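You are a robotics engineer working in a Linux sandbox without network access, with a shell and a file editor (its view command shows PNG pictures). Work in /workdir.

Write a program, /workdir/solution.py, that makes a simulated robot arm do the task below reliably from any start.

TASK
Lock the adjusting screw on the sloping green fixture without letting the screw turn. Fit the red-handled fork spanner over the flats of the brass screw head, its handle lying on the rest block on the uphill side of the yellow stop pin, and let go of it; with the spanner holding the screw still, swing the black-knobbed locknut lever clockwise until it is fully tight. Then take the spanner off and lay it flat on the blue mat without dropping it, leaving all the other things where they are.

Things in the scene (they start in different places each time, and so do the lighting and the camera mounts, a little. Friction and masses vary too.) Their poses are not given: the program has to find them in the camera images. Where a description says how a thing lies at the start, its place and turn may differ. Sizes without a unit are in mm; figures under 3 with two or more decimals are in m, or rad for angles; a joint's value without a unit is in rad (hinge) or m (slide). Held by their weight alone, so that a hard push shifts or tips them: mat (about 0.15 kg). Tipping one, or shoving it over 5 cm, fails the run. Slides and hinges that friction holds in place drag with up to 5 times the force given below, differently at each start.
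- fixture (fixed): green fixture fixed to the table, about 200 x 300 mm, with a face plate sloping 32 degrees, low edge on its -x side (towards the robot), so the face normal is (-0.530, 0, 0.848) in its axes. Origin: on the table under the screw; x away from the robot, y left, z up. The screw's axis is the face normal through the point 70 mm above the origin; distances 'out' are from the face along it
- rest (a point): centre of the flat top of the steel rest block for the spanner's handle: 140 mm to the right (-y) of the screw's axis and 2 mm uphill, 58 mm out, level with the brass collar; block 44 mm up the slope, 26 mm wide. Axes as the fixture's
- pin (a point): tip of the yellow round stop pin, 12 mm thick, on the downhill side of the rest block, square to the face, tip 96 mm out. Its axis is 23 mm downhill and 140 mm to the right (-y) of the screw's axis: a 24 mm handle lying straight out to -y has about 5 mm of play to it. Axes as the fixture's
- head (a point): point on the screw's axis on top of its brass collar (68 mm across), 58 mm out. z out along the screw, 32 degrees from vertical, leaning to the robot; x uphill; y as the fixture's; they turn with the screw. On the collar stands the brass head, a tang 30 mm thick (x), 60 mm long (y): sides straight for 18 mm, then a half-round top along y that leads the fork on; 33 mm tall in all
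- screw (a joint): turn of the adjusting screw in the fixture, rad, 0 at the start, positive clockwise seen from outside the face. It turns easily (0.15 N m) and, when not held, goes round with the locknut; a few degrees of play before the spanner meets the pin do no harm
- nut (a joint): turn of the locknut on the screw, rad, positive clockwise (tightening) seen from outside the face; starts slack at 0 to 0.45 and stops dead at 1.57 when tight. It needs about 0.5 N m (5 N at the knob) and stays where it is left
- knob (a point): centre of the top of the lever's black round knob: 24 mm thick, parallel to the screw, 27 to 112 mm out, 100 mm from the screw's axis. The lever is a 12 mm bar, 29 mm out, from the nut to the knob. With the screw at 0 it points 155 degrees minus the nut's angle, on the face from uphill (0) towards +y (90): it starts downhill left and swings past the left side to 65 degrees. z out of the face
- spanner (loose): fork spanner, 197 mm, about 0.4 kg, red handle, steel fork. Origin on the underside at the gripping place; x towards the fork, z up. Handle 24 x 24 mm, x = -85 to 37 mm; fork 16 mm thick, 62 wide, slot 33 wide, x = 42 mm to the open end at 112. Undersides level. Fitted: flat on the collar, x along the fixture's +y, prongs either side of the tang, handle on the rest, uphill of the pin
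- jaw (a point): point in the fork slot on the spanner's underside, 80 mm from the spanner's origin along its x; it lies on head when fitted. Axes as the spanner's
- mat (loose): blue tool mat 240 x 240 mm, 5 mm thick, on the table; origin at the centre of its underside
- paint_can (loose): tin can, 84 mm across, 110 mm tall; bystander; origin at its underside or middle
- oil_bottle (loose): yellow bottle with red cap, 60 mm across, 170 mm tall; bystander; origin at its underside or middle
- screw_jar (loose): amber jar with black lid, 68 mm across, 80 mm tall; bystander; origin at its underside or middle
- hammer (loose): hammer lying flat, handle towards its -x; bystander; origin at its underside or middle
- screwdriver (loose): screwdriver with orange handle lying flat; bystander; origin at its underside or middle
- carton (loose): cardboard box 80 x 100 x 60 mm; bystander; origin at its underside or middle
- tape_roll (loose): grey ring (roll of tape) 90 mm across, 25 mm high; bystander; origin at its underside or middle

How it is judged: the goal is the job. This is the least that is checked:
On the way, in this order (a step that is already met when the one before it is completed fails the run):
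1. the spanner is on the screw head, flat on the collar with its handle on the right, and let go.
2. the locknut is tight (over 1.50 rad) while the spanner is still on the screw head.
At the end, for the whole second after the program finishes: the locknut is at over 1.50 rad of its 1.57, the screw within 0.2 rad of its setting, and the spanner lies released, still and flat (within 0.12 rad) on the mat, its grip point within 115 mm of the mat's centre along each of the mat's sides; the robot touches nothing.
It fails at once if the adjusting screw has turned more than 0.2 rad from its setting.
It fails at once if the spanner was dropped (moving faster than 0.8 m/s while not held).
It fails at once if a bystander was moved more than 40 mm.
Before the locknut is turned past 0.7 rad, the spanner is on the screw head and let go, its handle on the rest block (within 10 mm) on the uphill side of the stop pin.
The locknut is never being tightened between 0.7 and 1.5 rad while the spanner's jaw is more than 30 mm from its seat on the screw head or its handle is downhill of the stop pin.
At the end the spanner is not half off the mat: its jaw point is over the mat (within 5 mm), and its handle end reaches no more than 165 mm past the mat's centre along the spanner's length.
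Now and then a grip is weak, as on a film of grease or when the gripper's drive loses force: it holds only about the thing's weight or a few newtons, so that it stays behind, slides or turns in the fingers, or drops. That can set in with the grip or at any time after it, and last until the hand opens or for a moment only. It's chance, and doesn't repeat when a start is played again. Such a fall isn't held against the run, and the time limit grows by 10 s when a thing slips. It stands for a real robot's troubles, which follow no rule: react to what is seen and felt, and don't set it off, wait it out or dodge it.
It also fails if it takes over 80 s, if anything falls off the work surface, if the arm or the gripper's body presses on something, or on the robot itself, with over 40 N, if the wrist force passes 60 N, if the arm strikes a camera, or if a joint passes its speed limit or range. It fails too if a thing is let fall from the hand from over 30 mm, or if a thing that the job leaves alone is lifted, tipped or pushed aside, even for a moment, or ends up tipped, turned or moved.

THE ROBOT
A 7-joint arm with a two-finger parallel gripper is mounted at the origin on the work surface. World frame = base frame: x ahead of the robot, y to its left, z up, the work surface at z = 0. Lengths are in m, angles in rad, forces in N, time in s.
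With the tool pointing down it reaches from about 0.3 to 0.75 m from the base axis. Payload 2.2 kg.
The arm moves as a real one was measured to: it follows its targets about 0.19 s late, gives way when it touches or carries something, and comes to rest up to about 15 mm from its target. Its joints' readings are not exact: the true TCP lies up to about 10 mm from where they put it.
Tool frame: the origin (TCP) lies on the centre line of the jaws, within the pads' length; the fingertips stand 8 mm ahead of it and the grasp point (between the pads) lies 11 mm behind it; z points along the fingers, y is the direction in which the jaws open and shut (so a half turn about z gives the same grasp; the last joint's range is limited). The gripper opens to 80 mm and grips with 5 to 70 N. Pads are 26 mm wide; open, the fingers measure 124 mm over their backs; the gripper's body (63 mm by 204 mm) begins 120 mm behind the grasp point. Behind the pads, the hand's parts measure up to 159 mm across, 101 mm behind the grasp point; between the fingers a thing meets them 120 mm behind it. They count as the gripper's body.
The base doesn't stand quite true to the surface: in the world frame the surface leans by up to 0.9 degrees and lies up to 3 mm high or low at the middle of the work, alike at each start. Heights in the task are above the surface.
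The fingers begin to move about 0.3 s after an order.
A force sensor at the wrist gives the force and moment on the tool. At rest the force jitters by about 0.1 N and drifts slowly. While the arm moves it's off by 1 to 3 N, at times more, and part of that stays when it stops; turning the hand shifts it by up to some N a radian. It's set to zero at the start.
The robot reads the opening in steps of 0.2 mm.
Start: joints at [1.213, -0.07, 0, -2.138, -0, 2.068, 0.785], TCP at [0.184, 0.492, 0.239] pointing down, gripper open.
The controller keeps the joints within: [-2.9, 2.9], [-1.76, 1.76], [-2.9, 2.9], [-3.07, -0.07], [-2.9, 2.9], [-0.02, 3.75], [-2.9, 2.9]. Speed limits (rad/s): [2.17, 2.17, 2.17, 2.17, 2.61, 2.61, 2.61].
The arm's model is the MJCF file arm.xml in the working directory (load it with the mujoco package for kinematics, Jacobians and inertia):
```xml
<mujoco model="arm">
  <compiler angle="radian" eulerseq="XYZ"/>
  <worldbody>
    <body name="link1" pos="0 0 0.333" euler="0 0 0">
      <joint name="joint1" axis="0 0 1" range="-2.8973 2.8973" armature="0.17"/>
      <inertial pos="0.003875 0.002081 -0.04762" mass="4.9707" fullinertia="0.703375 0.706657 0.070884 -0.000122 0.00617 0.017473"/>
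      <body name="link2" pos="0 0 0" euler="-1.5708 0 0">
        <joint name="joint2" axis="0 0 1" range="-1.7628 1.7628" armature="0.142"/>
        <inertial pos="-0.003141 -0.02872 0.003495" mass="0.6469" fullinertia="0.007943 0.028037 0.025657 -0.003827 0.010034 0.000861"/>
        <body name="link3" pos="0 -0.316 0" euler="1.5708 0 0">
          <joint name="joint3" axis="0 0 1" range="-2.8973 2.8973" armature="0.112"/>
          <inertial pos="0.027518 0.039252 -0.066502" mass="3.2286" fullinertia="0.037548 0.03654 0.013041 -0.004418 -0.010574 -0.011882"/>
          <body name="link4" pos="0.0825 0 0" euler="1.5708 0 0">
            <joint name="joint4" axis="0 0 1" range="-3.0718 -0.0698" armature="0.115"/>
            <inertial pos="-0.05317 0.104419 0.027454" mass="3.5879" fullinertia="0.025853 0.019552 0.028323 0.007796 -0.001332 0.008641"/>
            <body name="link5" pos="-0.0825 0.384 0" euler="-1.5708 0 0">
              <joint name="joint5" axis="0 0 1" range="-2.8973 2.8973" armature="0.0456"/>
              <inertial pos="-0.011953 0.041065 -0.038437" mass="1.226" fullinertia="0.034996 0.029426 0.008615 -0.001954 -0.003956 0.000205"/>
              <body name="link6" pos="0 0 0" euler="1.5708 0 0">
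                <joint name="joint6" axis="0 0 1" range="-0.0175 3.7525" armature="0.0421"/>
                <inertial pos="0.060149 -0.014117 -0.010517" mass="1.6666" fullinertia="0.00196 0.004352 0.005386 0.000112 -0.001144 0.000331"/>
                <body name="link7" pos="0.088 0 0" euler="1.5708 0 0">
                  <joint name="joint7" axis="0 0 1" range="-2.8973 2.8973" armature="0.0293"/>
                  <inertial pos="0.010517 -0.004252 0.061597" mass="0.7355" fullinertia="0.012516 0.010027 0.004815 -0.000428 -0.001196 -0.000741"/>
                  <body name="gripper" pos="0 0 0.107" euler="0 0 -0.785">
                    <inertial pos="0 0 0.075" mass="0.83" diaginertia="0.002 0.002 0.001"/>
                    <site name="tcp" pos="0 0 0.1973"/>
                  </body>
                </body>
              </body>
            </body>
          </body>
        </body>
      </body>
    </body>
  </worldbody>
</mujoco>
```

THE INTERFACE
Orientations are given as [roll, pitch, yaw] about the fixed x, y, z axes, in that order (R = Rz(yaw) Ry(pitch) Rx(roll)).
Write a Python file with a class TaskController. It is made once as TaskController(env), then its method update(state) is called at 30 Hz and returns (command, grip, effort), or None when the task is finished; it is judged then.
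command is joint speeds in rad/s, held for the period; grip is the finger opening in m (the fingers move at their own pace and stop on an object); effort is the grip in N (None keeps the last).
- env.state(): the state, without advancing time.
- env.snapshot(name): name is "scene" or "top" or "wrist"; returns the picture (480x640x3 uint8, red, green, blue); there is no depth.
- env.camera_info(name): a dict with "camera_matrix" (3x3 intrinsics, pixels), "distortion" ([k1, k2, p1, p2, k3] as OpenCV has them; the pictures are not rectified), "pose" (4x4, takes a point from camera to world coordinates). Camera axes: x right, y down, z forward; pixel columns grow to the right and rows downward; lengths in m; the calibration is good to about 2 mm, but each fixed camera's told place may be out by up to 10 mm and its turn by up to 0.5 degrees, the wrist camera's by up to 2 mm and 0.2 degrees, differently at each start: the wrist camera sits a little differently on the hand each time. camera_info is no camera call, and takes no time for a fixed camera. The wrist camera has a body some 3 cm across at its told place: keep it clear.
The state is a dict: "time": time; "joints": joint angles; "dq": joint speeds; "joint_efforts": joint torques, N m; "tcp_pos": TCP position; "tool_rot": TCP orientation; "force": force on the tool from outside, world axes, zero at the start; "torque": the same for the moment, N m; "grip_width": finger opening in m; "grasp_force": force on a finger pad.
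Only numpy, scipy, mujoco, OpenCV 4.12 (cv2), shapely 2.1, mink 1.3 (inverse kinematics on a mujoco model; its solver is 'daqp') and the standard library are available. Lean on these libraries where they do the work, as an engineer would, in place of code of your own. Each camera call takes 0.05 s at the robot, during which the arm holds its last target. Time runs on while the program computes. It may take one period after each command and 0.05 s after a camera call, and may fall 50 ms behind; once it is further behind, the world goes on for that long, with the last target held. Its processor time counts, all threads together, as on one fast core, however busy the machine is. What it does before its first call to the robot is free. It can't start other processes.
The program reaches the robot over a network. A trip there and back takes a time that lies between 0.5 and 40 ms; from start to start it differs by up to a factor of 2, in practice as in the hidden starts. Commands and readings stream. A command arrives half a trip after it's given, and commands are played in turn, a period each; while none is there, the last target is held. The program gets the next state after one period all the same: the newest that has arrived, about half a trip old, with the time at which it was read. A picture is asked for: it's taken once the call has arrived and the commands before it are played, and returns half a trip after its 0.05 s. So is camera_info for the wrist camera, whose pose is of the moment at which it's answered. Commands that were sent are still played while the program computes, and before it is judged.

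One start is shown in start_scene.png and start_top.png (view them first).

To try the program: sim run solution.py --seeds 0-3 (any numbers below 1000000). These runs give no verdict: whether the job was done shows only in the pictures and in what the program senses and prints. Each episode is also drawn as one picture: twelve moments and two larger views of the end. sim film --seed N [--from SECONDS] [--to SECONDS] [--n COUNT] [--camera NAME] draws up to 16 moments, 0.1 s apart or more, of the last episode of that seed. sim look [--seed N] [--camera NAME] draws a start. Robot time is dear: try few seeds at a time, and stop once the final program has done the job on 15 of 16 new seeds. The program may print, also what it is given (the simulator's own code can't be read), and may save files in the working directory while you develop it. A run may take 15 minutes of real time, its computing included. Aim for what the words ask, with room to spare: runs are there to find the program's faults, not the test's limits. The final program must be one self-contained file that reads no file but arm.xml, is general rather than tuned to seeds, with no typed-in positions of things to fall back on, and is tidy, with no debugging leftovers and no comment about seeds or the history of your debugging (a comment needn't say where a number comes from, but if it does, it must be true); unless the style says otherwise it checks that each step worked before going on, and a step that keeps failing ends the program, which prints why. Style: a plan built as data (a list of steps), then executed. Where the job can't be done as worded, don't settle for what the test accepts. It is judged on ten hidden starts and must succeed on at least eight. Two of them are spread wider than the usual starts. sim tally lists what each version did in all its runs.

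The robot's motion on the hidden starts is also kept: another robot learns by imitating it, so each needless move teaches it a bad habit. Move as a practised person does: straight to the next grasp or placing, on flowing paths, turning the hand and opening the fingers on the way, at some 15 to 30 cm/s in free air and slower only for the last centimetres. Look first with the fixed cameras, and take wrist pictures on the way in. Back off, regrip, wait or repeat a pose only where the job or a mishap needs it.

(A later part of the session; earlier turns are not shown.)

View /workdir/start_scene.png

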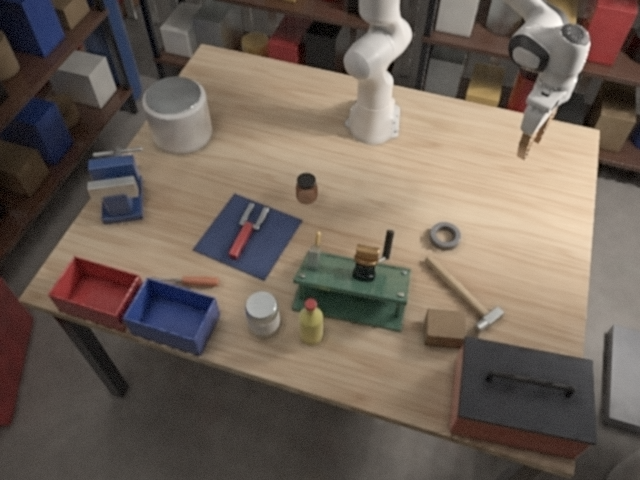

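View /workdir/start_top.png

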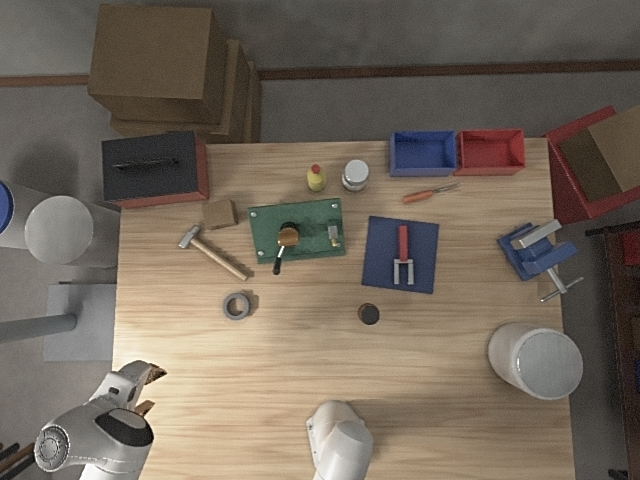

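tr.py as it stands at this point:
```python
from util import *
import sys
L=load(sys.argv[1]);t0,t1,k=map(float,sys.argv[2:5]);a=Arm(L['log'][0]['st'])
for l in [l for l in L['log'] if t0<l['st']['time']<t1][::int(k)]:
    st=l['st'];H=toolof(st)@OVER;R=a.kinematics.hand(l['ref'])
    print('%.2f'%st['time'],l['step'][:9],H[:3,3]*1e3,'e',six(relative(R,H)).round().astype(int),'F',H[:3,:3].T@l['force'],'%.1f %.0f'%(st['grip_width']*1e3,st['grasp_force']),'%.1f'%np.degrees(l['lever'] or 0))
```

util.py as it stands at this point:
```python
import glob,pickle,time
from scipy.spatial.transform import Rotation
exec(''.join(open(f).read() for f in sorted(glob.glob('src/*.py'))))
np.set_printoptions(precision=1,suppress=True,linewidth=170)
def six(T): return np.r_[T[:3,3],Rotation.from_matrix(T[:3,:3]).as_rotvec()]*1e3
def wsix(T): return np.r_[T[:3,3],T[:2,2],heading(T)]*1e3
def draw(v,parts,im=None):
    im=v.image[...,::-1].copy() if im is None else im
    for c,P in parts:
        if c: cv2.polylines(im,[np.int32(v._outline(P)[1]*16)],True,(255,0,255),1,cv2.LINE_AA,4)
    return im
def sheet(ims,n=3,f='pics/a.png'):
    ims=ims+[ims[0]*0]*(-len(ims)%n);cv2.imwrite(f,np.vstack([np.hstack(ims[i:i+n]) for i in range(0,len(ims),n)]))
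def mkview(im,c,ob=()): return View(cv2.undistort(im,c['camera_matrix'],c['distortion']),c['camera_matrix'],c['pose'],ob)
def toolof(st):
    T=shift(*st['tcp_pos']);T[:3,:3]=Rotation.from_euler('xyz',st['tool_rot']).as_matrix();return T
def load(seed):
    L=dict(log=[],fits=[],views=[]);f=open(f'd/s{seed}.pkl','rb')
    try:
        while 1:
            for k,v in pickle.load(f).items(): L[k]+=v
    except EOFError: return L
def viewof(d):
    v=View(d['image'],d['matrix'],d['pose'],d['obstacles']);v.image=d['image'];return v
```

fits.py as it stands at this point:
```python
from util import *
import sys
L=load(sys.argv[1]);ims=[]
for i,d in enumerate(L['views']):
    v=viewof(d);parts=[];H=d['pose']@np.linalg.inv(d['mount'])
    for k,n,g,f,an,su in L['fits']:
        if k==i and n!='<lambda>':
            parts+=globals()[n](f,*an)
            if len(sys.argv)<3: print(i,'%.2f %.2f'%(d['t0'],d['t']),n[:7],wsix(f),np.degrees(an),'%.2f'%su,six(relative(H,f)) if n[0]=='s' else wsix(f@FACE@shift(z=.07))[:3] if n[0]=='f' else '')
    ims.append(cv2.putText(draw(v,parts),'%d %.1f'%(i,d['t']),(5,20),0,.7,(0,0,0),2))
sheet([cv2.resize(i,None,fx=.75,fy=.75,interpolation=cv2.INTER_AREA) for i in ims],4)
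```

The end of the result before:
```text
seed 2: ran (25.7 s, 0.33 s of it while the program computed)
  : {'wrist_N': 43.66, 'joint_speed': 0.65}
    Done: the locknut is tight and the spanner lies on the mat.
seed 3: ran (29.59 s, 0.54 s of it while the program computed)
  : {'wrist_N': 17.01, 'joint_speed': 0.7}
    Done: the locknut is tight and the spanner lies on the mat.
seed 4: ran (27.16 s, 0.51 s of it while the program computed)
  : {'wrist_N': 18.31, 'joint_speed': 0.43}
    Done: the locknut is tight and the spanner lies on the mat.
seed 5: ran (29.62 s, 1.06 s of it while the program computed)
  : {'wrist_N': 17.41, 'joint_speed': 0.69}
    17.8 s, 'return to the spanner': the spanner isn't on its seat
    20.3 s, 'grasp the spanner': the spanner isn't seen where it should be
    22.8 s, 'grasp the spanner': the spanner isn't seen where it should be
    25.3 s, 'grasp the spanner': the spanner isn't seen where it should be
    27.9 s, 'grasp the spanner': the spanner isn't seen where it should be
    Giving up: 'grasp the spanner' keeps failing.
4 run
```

```bash
cd /workdir; cat >> util.py <<'E'
def bestfits(L):
    B={}
    for f in L['fits']:
        if f[1]!='<lambda>' and (f[:2] not in B or f[5]>B[f[:2]][5]): B[f[:2]]=f
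    return list(B.values())
E
sed -i "s/in L\['fits'\]/in bestfits(L)/" fits.py; python fits.py 5; python tr.py 2 11 17.5 4; grep picture last.log; for s in 2 3 4; do python - <<E
from util import *
L=load($s);print([(f[0],f[1][0],round(float(f[5]),2)) for f in bestfits(L)]);t=np.array([l['st']['time'] for l in L['log']]);print([(round(float(t[i]),1),round(float(t[i+1]-t[i]),2)) for i in np.flatnonzero(np.diff(t)>.04)])
E
done
```

View /workdir/pics/a.png

```text
0 0.04 0.11 fixture [658.  199.3  -0.1   0.1   0.1 -95.7] [143.3] 0.81 [621.1 202.9 129.2]
0 0.04 0.11 mat_mod [ 406.2 -228.1   -0.    -0.    -0.  1382.9] [] 0.94 
0 0.04 0.11 spanner [  437.2  -196.9     5.     -0.      0.  -2723.2] [] 0.97 [ -398.   -235.4  -977.6  -535.    155.  -2660.4]
1 3.23 3.29 mat_mod [ 412.3 -240.9    3.6    0.8   21.  1399.6] [] 0.96 
1 3.23 3.29 spanner [  442.3  -207.2     7.9     0.8    21.2 -2710.6] [] 0.76 [  24.1   22.4 -146.7   44.9 -189.1 -219.8]
2 3.83 3.89 spanner [  442.5  -205.      7.9    -0.1    20.6 -2709.1] [] 0.65 [   6.8    9.4  -66.7   26.  -179.6  -78.5]
3 5.69 5.76 spanner [  454.9  -214.4    24.8   -29.2    39.6 -2709.3] [] 0.54 [  -0.5   -0.4  -18.9   -0.3 -186.8    1.1]
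4 8.01 8.07 spanner [ 549.6   95.7  223.3 -526.6   74.8 1262.6] [] 0.59 [  -0.9   -0.2  -19.9   -1.9 -180.     4.6]
4 8.01 8.07 fixture [669.7 202.6   6.3 -24.9  14.8 -74.5] [143.3] 0.99 [629.5 207.3 134.6]
5 8.93 9.00 spanner [ 597.5  128.7  170.3 -545.2   60.1 1485.2] [] 0.59 [  -0.9   -0.1  -20.    -2.2 -172.6    3.1]
5 8.93 9.00 fixture [668.  203.6   3.9 -21.7  14.4 -71.7] [144.1] 0.91 [628.2 208.1 132.4]
6 11.53 11.59 spanner [ 628.6  128.9  117.4 -546.6   49.6 1478.9] [] 0.64 [ -14.8   14.9  -70.7   26.7 -144.3 -125.3]
6 11.53 11.59 fixture [666.3 202.9   3.5 -20.4  18.8 -76.5] [143.3] 0.72 [626.7 208.1 132. ]
7 17.73 17.79 spanner [ 630.2  128.5  117.  -545.    57.  1469.2] [] 0.64 [ -50.2   11.9 -102.     8.2  -16.2  183.4]
7 17.73 17.79 fixture [667.5 201.9   7.  -20.   22.8 -77.6] [60.2] 0.70 [627.9 207.7 135.5]
8 19.12 19.19 spanner [ 626.8  119.5  104.1 -449.4  221.7 1480.2] [] 0.57 [  33.6    1.9 -129.4 -501.3  168.3  178.2]
9 20.23 20.29 spanner [ 624.9  127.7  124.1 -449.3  220.9 1385.3] [] 0.38 [  0.1 -16.9 -45.6 -32.1 -18.3 -94.4]
10 21.73 21.79 spanner [ 626.6  121.5  110.1 -295.1  183.3 1450.2] [] 0.57 [  52.3    2.6 -124.  -321.2  151.5   17.5]
11 22.76 22.82 spanner [ 624.4  125.5  123.8 -295.4  182.5 1406.5] [] 0.43 [-10.5 -13.7 -48.  -28.   -6.6 -49.6]
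12 24.12 24.19 spanner [ 626.8  120.6  104.  -441.7  209.7 1477.1] [] 0.63 [  49.7    1.7 -130.6 -481.4  174.4   79.7]
13 25.23 25.30 spanner [ 623.2  128.   128.2 -442.2  208.7 1388.5] [] 0.35 [ -2.  -16.2 -42.1 -33.5 -19.9 -90.8]
14 26.73 26.80 spanner [ 626.8  121.3  102.5 -445.1  176.8 1472.4] [] 0.64 [  50.4    2.5 -131.8 -480.7  139.1   52.1]
15 27.87 27.93 spanner [ 630.4  120.6  110.9 -445.   176.7 1419.7] [] 0.40 [ -3.7 -15.8 -58.3 -26.2 -16.  -53. ]
11.03 reach_for [475.5 114.2 175.4] e [ -49  -10  -32  -18    5 -284] F [-1.  -0.8  0.4] 55.9 0 144.0
11.24 tighten_n [452.1 161.2 198.1] e [ -43  -10   -3  -29   -9 -293] F [ 1.  -0.2  2.2] 55.9 0 145.0
11.38 tighten_n [439.4 177.8 196.8] e [ -60    2    5  -16    0 -343] F [-2.7 -0.   0.6] 55.9 0 145.0
11.51 tighten_n [421.8 202.4 182.1] e [ -50   13   12    3   -8 -286] F [0.5 0.3 0.6] 55.9 0 145.0
11.64 tighten_n [407.2 229.  163.2] e [ -22   11   19    8  -16 -152] F [1.8 0.8 0.1] 55.9 0 145.0
11.78 tighten_n [404.4 244.3 147.7] e [ -3   6  22   2  -8 -44] F [ 1.4 -0.1  0.4] 55.9 0 145.0
11.91 tighten_n [411.8 246.3 136.4] e [ -1   3  22   5   0 -10] F [-0.1 -0.   0.1] 55.9 0 145.0
12.04 tighten_n [421.7 245.4 126.9] e [-4  1 20  4  3 -5] F [-0.2 -0.  -0. ] 55.9 0 145.0
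12.18 tighten_n [429.3 243.8 116.2] e [-5  0 13  4  4 -3] F [-0.1 -0.1 -0.8] 55.9 0 145.0
12.31 tighten_n [434.2 243.4 107.2] e [-4  1  4  4  2 -2] F [-0.5  0.3 -0.9] 55.9 0 145.0
12.44 tighten_n [436.8 244.5 103.7] e [-3 -1  0  2  1 -1] F [-0.4  0.2 -0.6] 55.9 0 145.0
12.57 tighten_n [437.2 245.9 103.6] e [-2 -2 -1  0  1 -1] F [-0.2  0.  -0.3] 55.9 0 145.0
12.71 tighten_n [436.5 247.  103.6] e [-1 -2  0 -2  0  1] F [-0.4  0.4  0.2] 51.2 0 145.0
12.84 tighten_n [436.5 247.1 103.6] e [-1 -3  0 -2  1  1] F [-0.4  0.2 -0. ] 38.7 0 145.0
12.97 tighten_n [436.3 247.1 103.4] e [-1 -2  0 -2  0  2] F [-0.2  0.3  0.1] 25.3 0 145.0
13.11 tighten_n [436.5 247.5 103.5] e [-1 -2  0 -3  0  6] F [-1.1 -2.9 -1.8] 21.0 50 143.4
13.24 tighten_n [436.5 247.5 103.5] e [-1  2  0 -3  0 49] F [-0.2 -2.4 -1.4] 21.0 50 143.4
13.38 tighten_n [436.6 247.5 103.6] e [ -1  12   0  -3   0 129] F [-0.2  1.4  2. ] 21.0 50 143.3
13.51 tighten_n [438.4 249.4 104.6] e [ -3  21   0  -2  -1 186] F [ 1.3  1.9 -1. ] 21.0 50 141.7
13.64 tighten_n [444.8 255.6 107.7] e [ -4  23   0   0   0 208] F [-1.1  4.7  3.4] 21.0 50 136.2
13.78 tighten_n [451.7 261.1 111.4] e [ -5  25   0   2   3 212] F [ 0.1  4.3 -0.3] 21.0 50 130.7
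13.91 tighten_n [461.4 267.2 116.8] e [ -5  25  -1   3   2 208] F [0.7 5.6 1.2] 21.0 50 123.3
14.04 tighten_n [471.5 271.7 122.4] e [ -5  24  -1   3   3 203] F [1.2 5.7 0.3] 21.0 50 116.0
14.18 tighten_n [482.1 274.7 128.6] e [ -5  23  -1   3   5 196] F [2.2 6.1 1.4] 21.0 50 108.6
14.31 tighten_n [493.1 276.2 135.2] e [ -5  21  -1   4   4 188] F [3.6 6.9 1. ] 21.0 50 100.9
14.44 tighten_n [504.  276.1 141.9] e [ -5  20  -1   3   4 182] F [2.9 7.6 2.6] 21.0 50 93.4
14.57 tighten_n [514.5 274.4 148.6] e [ -5  19  -1   3   4 175] F [3.2 9.1 2.6] 21.0 50 85.9
14.71 tighten_n [524.1 271.4 154.8] e [ -5  16  -1   2   5 151] F [3.4 9.  1.9] 21.0 50 78.9
14.84 tighten_n [532.4 267.6 160.4] e [ -4  13  -2   2   5 116] F [2.2 9.4 1.8] 21.0 50 72.5
14.97 tighten_n [538.7 263.8 164.6] e [-4 10 -2  1  6 97] F [-0.1  9.4  5. ] 21.0 50 67.5
15.11 tighten_n [543.6 260.3 168. ] e [-4 10 -2  1  8 92] F [-1.6  9.8  7.2] 21.0 50 63.3
15.24 tighten_n [548.  256.6 171.2] e [-4 10 -2 -1  9 93] F [-1.8  9.8  4.2] 21.0 50 59.4
15.38 tighten_n [549.8 254.7 172.6] e [ -5  13  -2   2  10 103] F [-1.6 13.   3.5] 21.0 50 57.6
15.51 tighten_n [549.7 254.1 172.5] e [  0   0   0   1   1 -15] F [-3.  17.3  3.7] 21.0 50 57.5
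15.64 tighten_n [549.2 254.3 172.2] e [  0   0   0   5   2 -44] F [-2.1  9.9  1.9] 21.0 50 57.5
15.78 tighten_n [549.1 254.6 172.2] e [  0   1   0   5   2 -40] F [-2.4  6.1 -1.6] 21.0 50 57.5
15.91 tighten_n [549.1 254.7 172.2] e [  0   1   0   5   2 -40] F [-2.4  6.1 -1.3] 21.0 50 57.5
16.04 tighten_n [549.  254.6 172.1] e [  0   1   0   5   2 -40] F [-5.3  4.7  0.7] 23.3 3 57.5
16.18 return_to [552.8 252.5 175. ] e [  1  -4   0   1   0 -46] F [-0.2  0.3 -0.1] 35.2 0 57.5
16.31 return_to [555.6 251.1 177.2] e [  3  -7  -8  -1  -2 -33] F [0.1 0.1 0.3] 48.3 0 57.5
16.44 return_to [554.3 253.2 177.4] e [  4  -5 -25  -1  -5   8] F [ 0.2 -0.5 -1.1] 55.4 0 57.5
16.57 return_to [546.4 259.2 182.2] e [  9   4 -37   0  -8  18] F [-0.7  0.4 -1.3] 55.9 0 57.5
16.71 return_to [534.9 263.1 198.9] e [ 29  15 -33  14  -5 -64] F [ 0.4  1.1 -0.2] 55.9 0 57.5
16.84 return_to [521.9 251.2 217.7] e [  52   12  -22   16    1 -167] F [1.3 0.4 0.7] 55.9 0 57.5
16.98 return_to [506.3 220.7 226.8] e [  58   -2  -13    3   14 -217] F [ 0.4 -0.5  0. ] 55.9 0 57.5
17.11 return_to [487.7 186.7 226.7] e [  55  -14   -4   -6   24 -217] F [0.8 0.1 0.4] 55.9 0 57.5
17.24 grasp_spa [468.3 153.8 218.6] e [  40  -16    7   -5   26 -170] F [-0.8 -0.4  0.9] 55.9 0 59.8
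17.44 grasp_spa [446.3 118.5 197.5] e [  7   5  16  18  14 -54] F [-1.6  1.2 -0.6] 55.9 0 59.8
seed 2 drawn, picture: /workdir/pics/film_14_2.png
seed 3 drawn, picture: /workdir/pics/film_14_3.png
seed 4 drawn, picture: /workdir/pics/film_14_4.png
seed 5 drawn, picture: /workdir/pics/film_14_5.png
[(0, 'f', 0.85), (0, 'm', 0.91), (0, 's', 0.98), (1, 'm', 0.94), (1, 's', 0.8), (2, 's', 0.73), (3, 's', 0.55), (4, 's', 0.68), (4, 'f', 0.85), (5, 's', 0.62), (5, 'f', 0.71), (6, 's', 0.77), (6, 'f', 0.7), (7, 's', 0.72), (7, 'f', 0.7), (8, 's', 0.76), (9, 's', 0.64), (10, 's', 0.55), (10, 'm', 0.99), (11, 's', 0.8)]
[(0.0, 0.16), (3.3, 0.1), (3.9, 0.11), (5.8, 0.25), (7.8, 0.11), (8.6, 0.1), (11.1, 0.11), (17.2, 0.1), (17.7, 0.11), (19.8, 0.1), (21.3, 0.24)]
[(0, 'f', 0.85), (0, 'm', 0.96), (0, 's', 0.99), (1, 'm', 0.99), (1, 's', 0.82), (2, 's', 0.68), (3, 's', 0.66), (4, 's', 0.59), (4, 'f', 0.82), (5, 's', 0.57), (5, 'f', 0.83), (6, 's', 0.58), (6, 'f', 0.73), (7, 's', 0.63), (7, 'f', 0.7), (8, 's', 0.73), (8, 'f', 0.71), (9, 's', 0.68), (10, 's', 0.61), (11, 's', 0.62), (11, 'm', 0.99), (12, 's', 0.84)]
[(0.1, 0.17), (4.0, 0.12), (4.5, 0.12), (6.2, 0.11), (8.8, 0.29), (9.8, 0.28), (11.5, 0.28), (14.5, 0.11), (20.8, 0.12), (21.4, 0.12), (23.4, 0.12), (25.2, 0.11)]
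[(0, 'f', 0.8), (0, 'm', 0.91), (0, 's', 0.99), (1, 'm', 0.98), (1, 's', 0.86), (2, 's', 0.76), (3, 's', 0.54), (4, 's', 0.57), (4, 'f', 0.78), (5, 's', 0.63), (5, 'f', 0.67), (6, 's', 0.78), (6, 'f', 0.7), (7, 's', 0.76), (7, 'f', 0.78), (8, 's', 0.67), (9, 's', 0.56), (10, 's', 0.65), (10, 'm', 0.97), (11, 's', 0.82)]
[(0.1, 0.17), (3.5, 0.11), (4.2, 0.12), (6.1, 0.26), (8.6, 0.28), (9.6, 0.12), (11.8, 0.11), (18.1, 0.12), (18.7, 0.12), (20.7, 0.25), (22.9, 0.12)]
```

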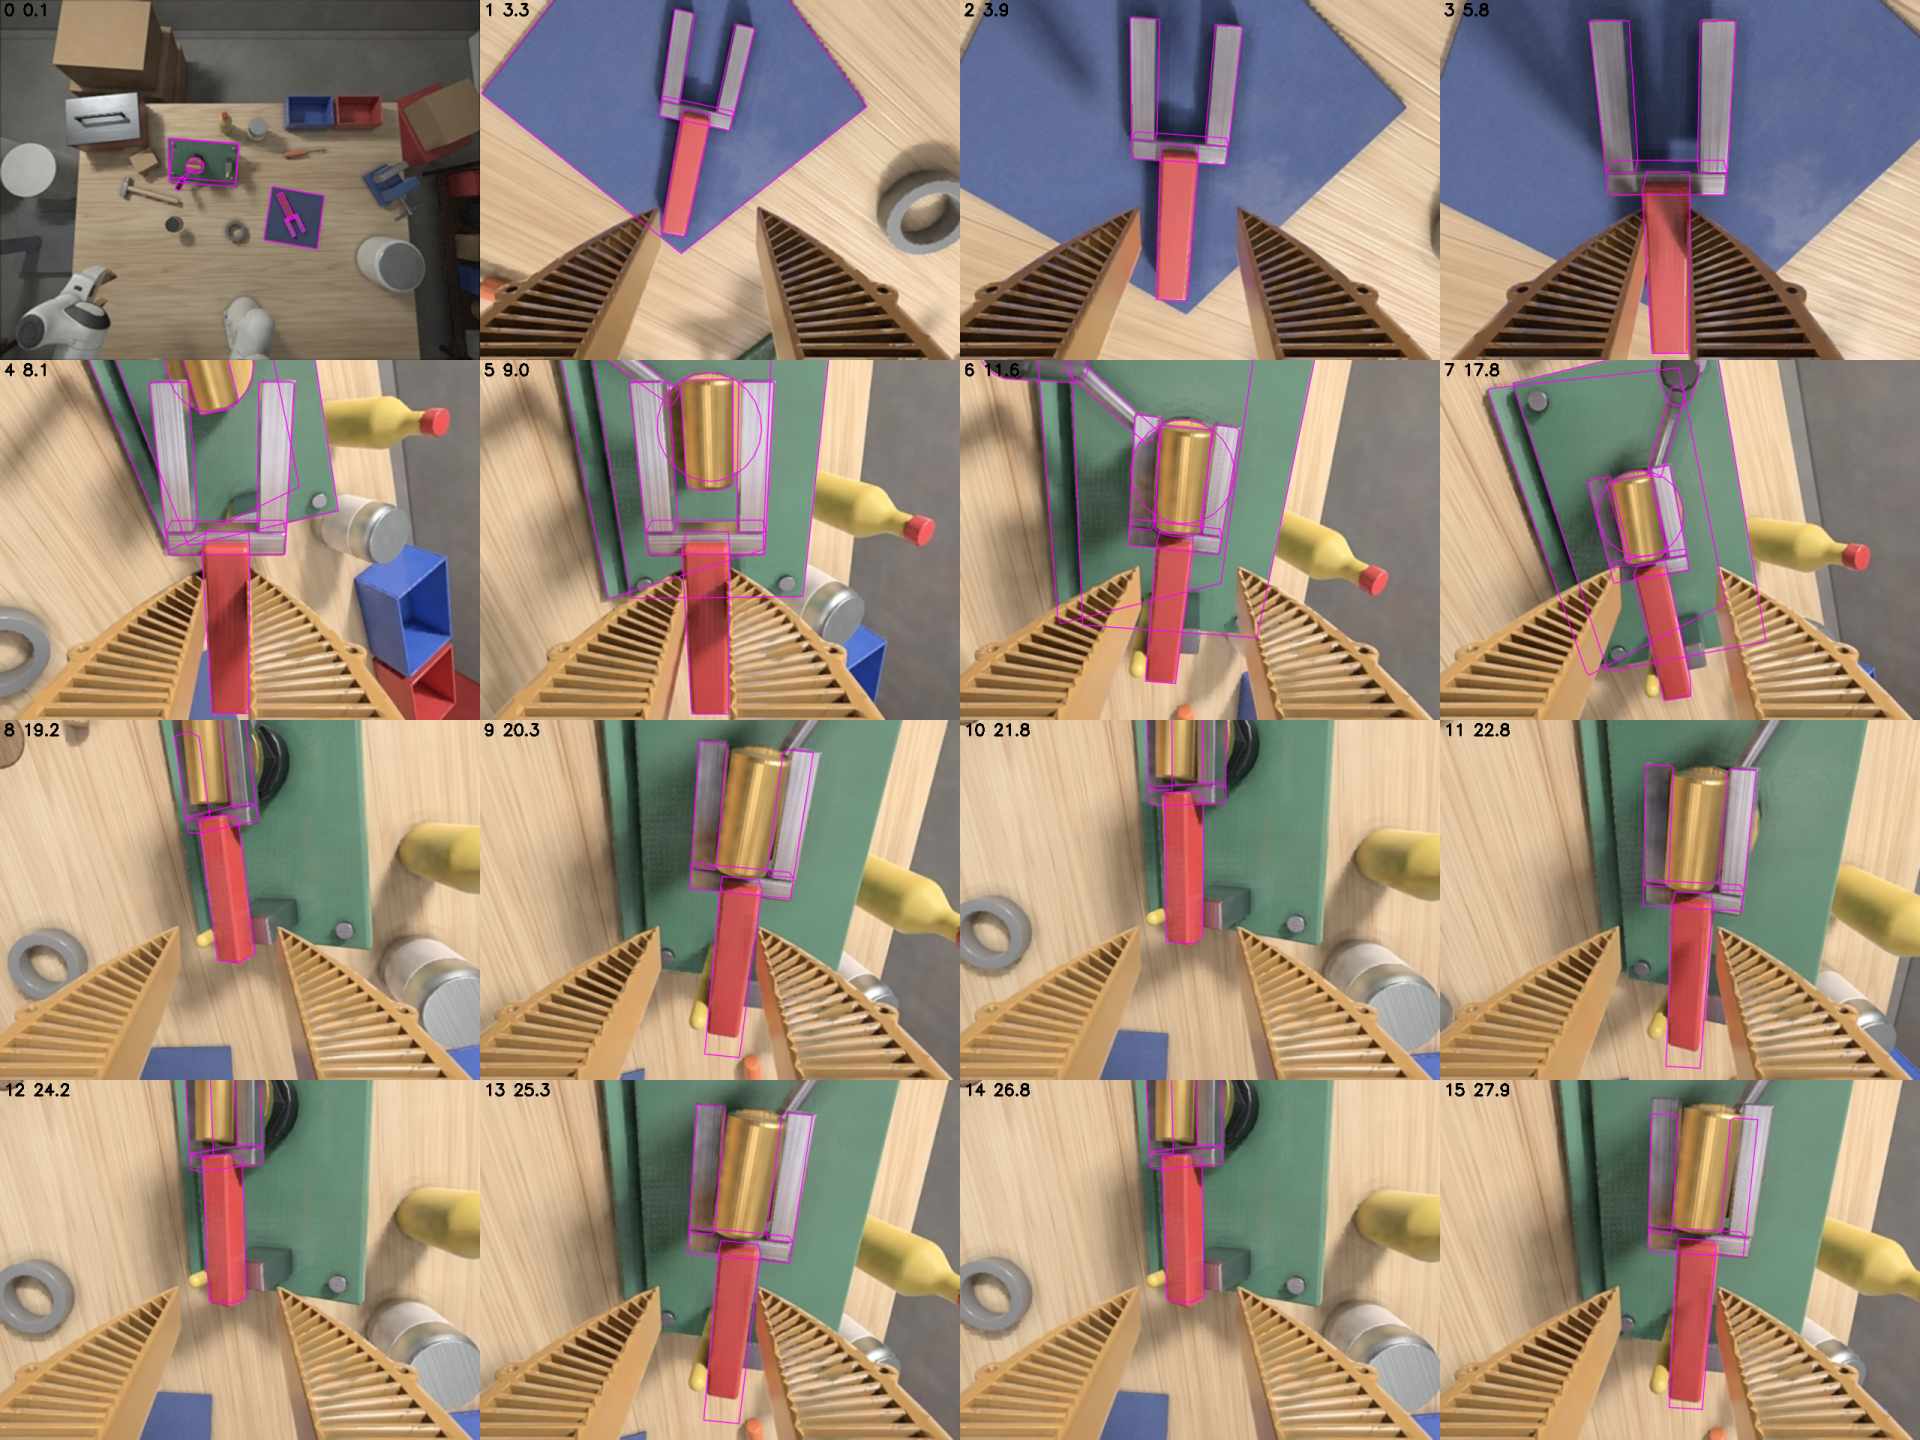

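```bash
cd /workdir; python tr.py 3 9.7 13.6 3; python fits.py 3 | sed -n 6,16p; python - <<'E'
from util import *
L=load(2)['log'];f=np.array([np.linalg.norm(l['force']) for l in L]);print(L[f.argmax()]['st']['time'],f.max())
E
python tr.py 2 17.4 20.2 3;  python fits.py 2 | tail -9
```

View /workdir/pics/film_14_2.png

```text
9.72 fit_spann [592.1   7.5 196.1] e [-4  0 18 -2 -5 -3] F [ 1.1  2.8 -4. ] 21.5 60 144.9
10.06 fit_spann [605.4   8.4 182.2] e [-1 -4  0 -6 -5  1] F [ 1.   3.  -4.1] 21.5 60 144.1
10.16 fit_spann [606.4   8.  183.2] e [ -3  -5   0 -10 -14   1] F [ 0.4  2.4 -3.8] 21.5 60 144.1
10.26 fit_spann [606.4   8.7 183.3] e [ -7  -6   0 -13 -31   3] F [-0.5  2.6 -3.9] 21.5 60 144.1
10.36 fit_spann [605.5  11.  182.4] e [ -8  -4   4 -12 -41   6] F [-0.4  2.9 -3.9] 21.5 60 144.1
10.46 fit_spann [603.4  15.  180.3] e [ -6  -2  10  -7 -31   7] F [-0.   3.6 -3.1] 21.5 60 144.1
10.56 fit_spann [602.7  20.5 177.4] e [ -1   0  16  -5 -20   7] F [ 1.6  3.  -3. ] 21.5 60 144.1
10.66 fit_spann [604.5  24.6 173. ] e [  2   1  19  -5 -15   7] F [ 1.8  3.1 -3.3] 21.5 60 144.1
10.76 fit_spann [608.   24.  167.4] e [ 1  1 18 -3 -8  4] F [ 1.5  3.4 -3.9] 21.5 60 144.1
10.86 fit_spann [611.4  21.9 164. ] e [-1 -1 -3 -1  3 -1] F [-1.9  6.5 13.3] 21.5 60 144.1
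10.96 fit_spann [612.9  21.4 165.8] e [ 0 -3 -5 -6  2 -3] F [0.2 3.9 0.9] 21.5 60 144.1
11.06 fit_spann [613.7  20.5 166.7] e [  1  -4 -12  -8   2  -4] F [ 1.3  2.8 -3.2] 21.5 60 144.1
11.16 fit_spann [613.9  18.5 167. ] e [  3  -4 -21  -8   2  -6] F [ 0.8  3.7 -5. ] 21.5 60 144.1
11.26 fit_spann [613.2  17.9 170.8] e [  5  -5 -26  -9   0  -9] F [ 1.1  3.  -5.1] 21.5 60 144.1
11.36 fit_spann [609.5  18.4 178.2] e [  5  -6 -24  -9  -1  -6] F [ 0.7  2.6 -4. ] 21.5 60 144.1
11.46 fit_spann [603.9  20.7 187.2] e [  6  -6 -15 -11  -1  -1] F [ 0.8  3.  -3.4] 21.5 60 144.1
11.80 fit_spann [588.5  20.3 194.8] e [ 3  2 -1  0  0  3] F [ 0.9  3.2 -3.7] 21.5 60 143.9
11.90 fit_spann [587.7  20.2 193.9] e [ 3  4  1  2 -3  4] F [ 1.1  3.4 -4.3] 21.5 60 143.9
12.00 fit_spann [587.7  20.2 193.8] e [ 4  3  6  1 -8  6] F [ 1.2  2.4 -3.8] 21.5 60 143.9
12.10 fit_spann [587.8  19.5 193.7] e [  4   3  12   1 -15   8] F [ 1.2  3.  -3.2] 21.5 60 143.9
12.20 fit_spann [589.3  16.3 192.8] e [  2   2  17   2 -18   7] F [ 1.3  3.2 -2.8] 21.5 60 143.9
12.30 fit_spann [592.6  10.6 190. ] e [ -3   1  18   4 -12   2] F [ 0.6  2.9 -2.8] 21.5 60 143.9
12.40 fit_spann [596.3   5.6 184.9] e [-8  1 17  5 -1 -2] F [ 0.3  2.3 -3.3] 21.5 60 143.9
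12.50 fit_spann [600.    4.  178.1] e [-9  2 16  7  5 -4] F [ 0.7  2.5 -3.8] 21.5 60 143.9
12.60 fit_spann [603.9   4.1 171.1] e [-9  2 15  7  6 -5] F [ 0.9  2.8 -3.6] 21.5 60 143.9
12.70 fit_spann [608.3   3.9 164.8] e [-9  2 14  7  7 -5] F [ 1.4  3.1 -3.7] 21.5 60 143.9
12.80 fit_spann [612.7   3.5 159.2] e [-9  1 12  6  7 -6] F [ 0.8  2.7 -3.7] 21.5 60 143.9
12.90 fit_spann [616.8   3.7 154. ] e [-8  1 10  5  6 -5] F [ 1.3  2.6 -4.3] 21.5 60 143.9
13.00 fit_spann [620.3   4.5 149.3] e [-7  0  9  4  5 -4] F [ 1.1  3.  -3.9] 21.5 60 143.9
13.10 fit_spann [623.2   5.6 145.4] e [-5  0  8  3  4 -3] F [ 0.9  3.  -3.7] 21.5 60 143.9
13.20 fit_spann [625.4   6.5 141.9] e [-4  0  8  2  3 -2] F [ 1.1  3.  -3.6] 21.5 60 143.9
13.30 fit_spann [627.4   7.2 138.7] e [-4  0  7  1  2 -1] F [ 0.9  3.4 -3.5] 21.5 60 143.9
13.40 fit_spann [628.7   7.6 137.7] e [ 0  0  0 -1  0  2] F [-0.6  4.8  2.3] 21.5 60 143.9
13.50 fit_spann [628.8   7.6 137.7] e [ 0  0  0 -3  0  4] F [-1.5  5.5  5.8] 21.5 60 143.9
2 4.53 4.62 spanner [  594.2  -350.7    11.1     0.1    30.6 -2858.8] [] 0.68 [   9.5   10.4  -62.7   41.2 -191.   -87.7]
3 6.25 6.33 spanner [  609.4  -362.4    27.7   -38.6    60.2 -2862.8] [] 0.66 [  -2.8   -0.1  -17.3   -0.1 -194.     2.3]
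4 8.76 8.84 spanner [ 565.4  -33.1  225.5 -541.8   10.4 1305.6] [] 0.59 [  -2.9    0.3  -18.2   -1.4 -194.7    3.3]
4 8.76 8.84 fixture [664.   81.9   8.  -18.5  22.1  60. ] [144.9] 0.82 [624.6  82.5 136.7]
5 9.75 9.83 spanner [ 607.4   -5.9  172.5 -543.7  -61.4 1652.6] [] 0.57 [ -11.     0.6  -23.5   -1.7 -237.5   -1.3]
5 9.75 9.83 fixture [665.3  81.6   5.6 -17.   19.2  48.5] [144.1] 0.83 [626.   82.3 134.3]
6 11.49 11.57 spanner [ 609.3   15.9  177.4 -551.   -34.3 1642.4] [] 0.58 [  -1.6    0.1  -18.    -3.7 -260.6    7.7]
6 11.49 11.57 fixture [664.3  81.3   6.  -17.8  22.1  43.9] [143.9] 0.73 [625.   82.5 134.7]
7 14.50 14.57 spanner [ 635.1    1.1  120.2 -544.2   -5.4 1592.9] [] 0.63 [ -11.6   17.1  -73.5   26.2 -222.6 -138.6]
7 14.50 14.57 fixture [663.7  81.8   4.8 -19.9  21.1  49.3] [143.5] 0.70 [624.1  82.7 133.4]
8 20.84 20.93 spanner [ 637.6   -2.6  122.3 -545.    -7.6 1590. ] [] 0.73 [ -57.     3.6 -101.3  -16.8    3.7  198.5]
9.9333 60.385811519034704
17.41 grasp_spa [448.9 121.6 200.7] e [ 10   2  13  14  16 -67] F [-1.5  0.7 -0.3] 55.9 0 59.8
17.51 grasp_spa [443.5 114.1 191.9] e [  3  10  23  21  10 -25] F [-0.5  1.  -0.2] 55.9 0 59.8
17.61 grasp_spa [446.2 108.9 185.1] e [ 0 10 30 13  7  7] F [-0.4 -0.4  0.9] 55.9 0 59.8
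17.71 grasp_spa [454.  105.2 177.8] e [-2  7 30  3  3 11] F [-1.5  0.4 -0.2] 55.9 0 59.8
17.88 grasp_spa [470.  103.8 163.6] e [ 0  0 18 -5  0  4] F [-0.2 -0.1 -0.5] 55.9 0 59.8
17.98 grasp_spa [475.4 104.3 155. ] e [ 1  0 15  1 -1  2] F [ 0.4  0.  -0.1] 55.9 0 59.8
18.08 grasp_spa [479.7 104.3 149. ] e [ 1 -1 14  1 -3  3] F [ 0.1 -0.1  0. ] 55.9 0 59.8
18.18 grasp_spa [483.3 103.6 144.5] e [ 0 -2 12 -2 -3  2] F [-0.3 -0.4 -0.2] 55.9 0 59.8
18.28 grasp_spa [486.2 103.5 140.6] e [ 0 -3  9 -3 -2  2] F [ 0.  -0.2 -0.1] 55.9 0 59.8
18.38 grasp_spa [487.9 104.  137.1] e [ 1 -2  5 -4 -2  2] F [-0.2 -0.4 -0.2] 55.9 0 59.8
18.48 grasp_spa [488.9 104.1 134.7] e [ 1 -2  3 -3 -3  2] F [ 0.   0.2 -0.4] 55.9 0 59.8
18.58 grasp_spa [489.4 104.  133.7] e [ 1 -2  2 -3 -2  2] F [ 0.   0.2 -0.1] 55.9 0 59.8
18.68 grasp_spa [489.7 104.  133.7] e [ 1 -2  1 -3 -2  2] F [-0.3 -0.  -0.2] 55.9 0 59.8
18.78 grasp_spa [489.7 104.1 133.7] e [ 2 -2  1 -3 -2  2] F [-0.1 -0.  -0. ] 51.2 0 59.8
18.88 grasp_spa [489.6 104.  133.7] e [ 1 -2  1 -3 -2  2] F [-0.1  0.1 -0.1] 41.9 0 59.8
18.98 grasp_spa [489.6 103.8 133.5] e [ 1 -2  1 -3 -2  2] F [0.2 0.4 0. ] 31.9 0 59.8
19.08 lift_span [487.  104.7 130.7] e [ 2  2  0  2 -2  3] F [-2.7 -0.4  6.6] 22.1 25 59.8
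19.18 lift_span [487.2 104.6 130.9] e [ 1  2 -1  2 -2  2] F [-1.6  5.   4.4] 21.6 60 59.8
19.28 lift_span [487.5 104.8 131.3] e [ 1  1 -5  2 -4  0] F [-3.4 13.1  0.8] 21.6 60 59.8
19.38 lift_span [487.4 104.7 131.2] e [  1   1 -13   2  -4  -1] F [-2.6 10.1 -1.8] 21.6 60 59.8
19.48 lift_span [487.1 104.9 131.8] e [  1   1 -24   5  -5  -3] F [-0.8  8.6 -6.7] 21.6 60 59.8
19.58 lift_span [485.4 105.9 135.2] e [  1   1 -34  11  -6  -3] F [-0.9  9.4 -7.1] 21.6 60 59.8
19.68 lift_span [481.4 107.7 143.2] e [  3   0 -40  11  -5  -2] F [-1.2  9.6 -7.2] 21.6 60 59.8
19.85 lay_on_ma [477.5 112.8 175.3] e [  7 -14 -21 -17  -9  -6] F [-0.6  2.3 -3.3] 21.6 60 59.8
19.95 lay_on_ma [476.5 113.5 197.9] e [ 12 -23  -7 -45 -22 -11] F [ 0.8 -0.3 -1.9] 21.6 60 59.8
20.05 lay_on_ma [468.4 111.  204.8] e [ 23 -12   1 -51 -49 -15] F [-0.2  1.2 -1.5] 21.6 60 59.8
20.15 lay_on_ma [459.4 105.5 202.4] e [ 39   8   3 -54 -81 -14] F [ 0.4  4.5 -3.7] 21.6 60 59.8
6 11.07 11.14 spanner [ 495.5   97.2  122.1 -532.8   90.  1402.6] [] 0.77 [ -25.4   10.7  -67.7    2.7   20.2 -133.4]
6 11.07 11.14 fixture [ 538.8  172.1    8.2   -9.2   13.8 -141.1] [145.] 0.70 [500.9 179.1 137.2]
7 17.24 17.31 spanner [ 496.4   93.4  119.9 -531.6   87.  1393.9] [] 0.72 [ -50.4   11.2 -104.2   11.1  -31.6  169.2]
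7 17.24 17.31 fixture [ 539.5  169.4    8.5   -9.    14.1 -145.6] [59.8] 0.70 [501.6 176.6 137.5]
8 17.74 17.82 spanner [ 495.1   95.6  119.7 -531.3   87.9 1392.1] [] 0.76 [ -2.5  -1.3 -65.    4.1  -3.  -11. ]
9 19.75 19.82 spanner [ 483.4  100.8  144.3 -527.3   98.8 1387.1] [] 0.64 [ -8.6   0.1 -13.4  -0.   15.6  -1.2]
10 21.32 21.39 spanner [ 500.6 -203.9  156.5  -29.    91.1 1364.8] [] 0.55 [ -8.6  -0.1 -14.1  -0.2   9.    0.6]
10 21.32 21.39 mat_mod [ 510.8 -221.9    4.6   -8.1   28.6 1401.5] [] 0.99 
11 24.32 24.39 spanner [ 513.5 -240.     8.7  -15.3   29.  1378.4] [] 0.80 [ -5.9  12.  -87.2  30.3   0.3  -4.2]
```

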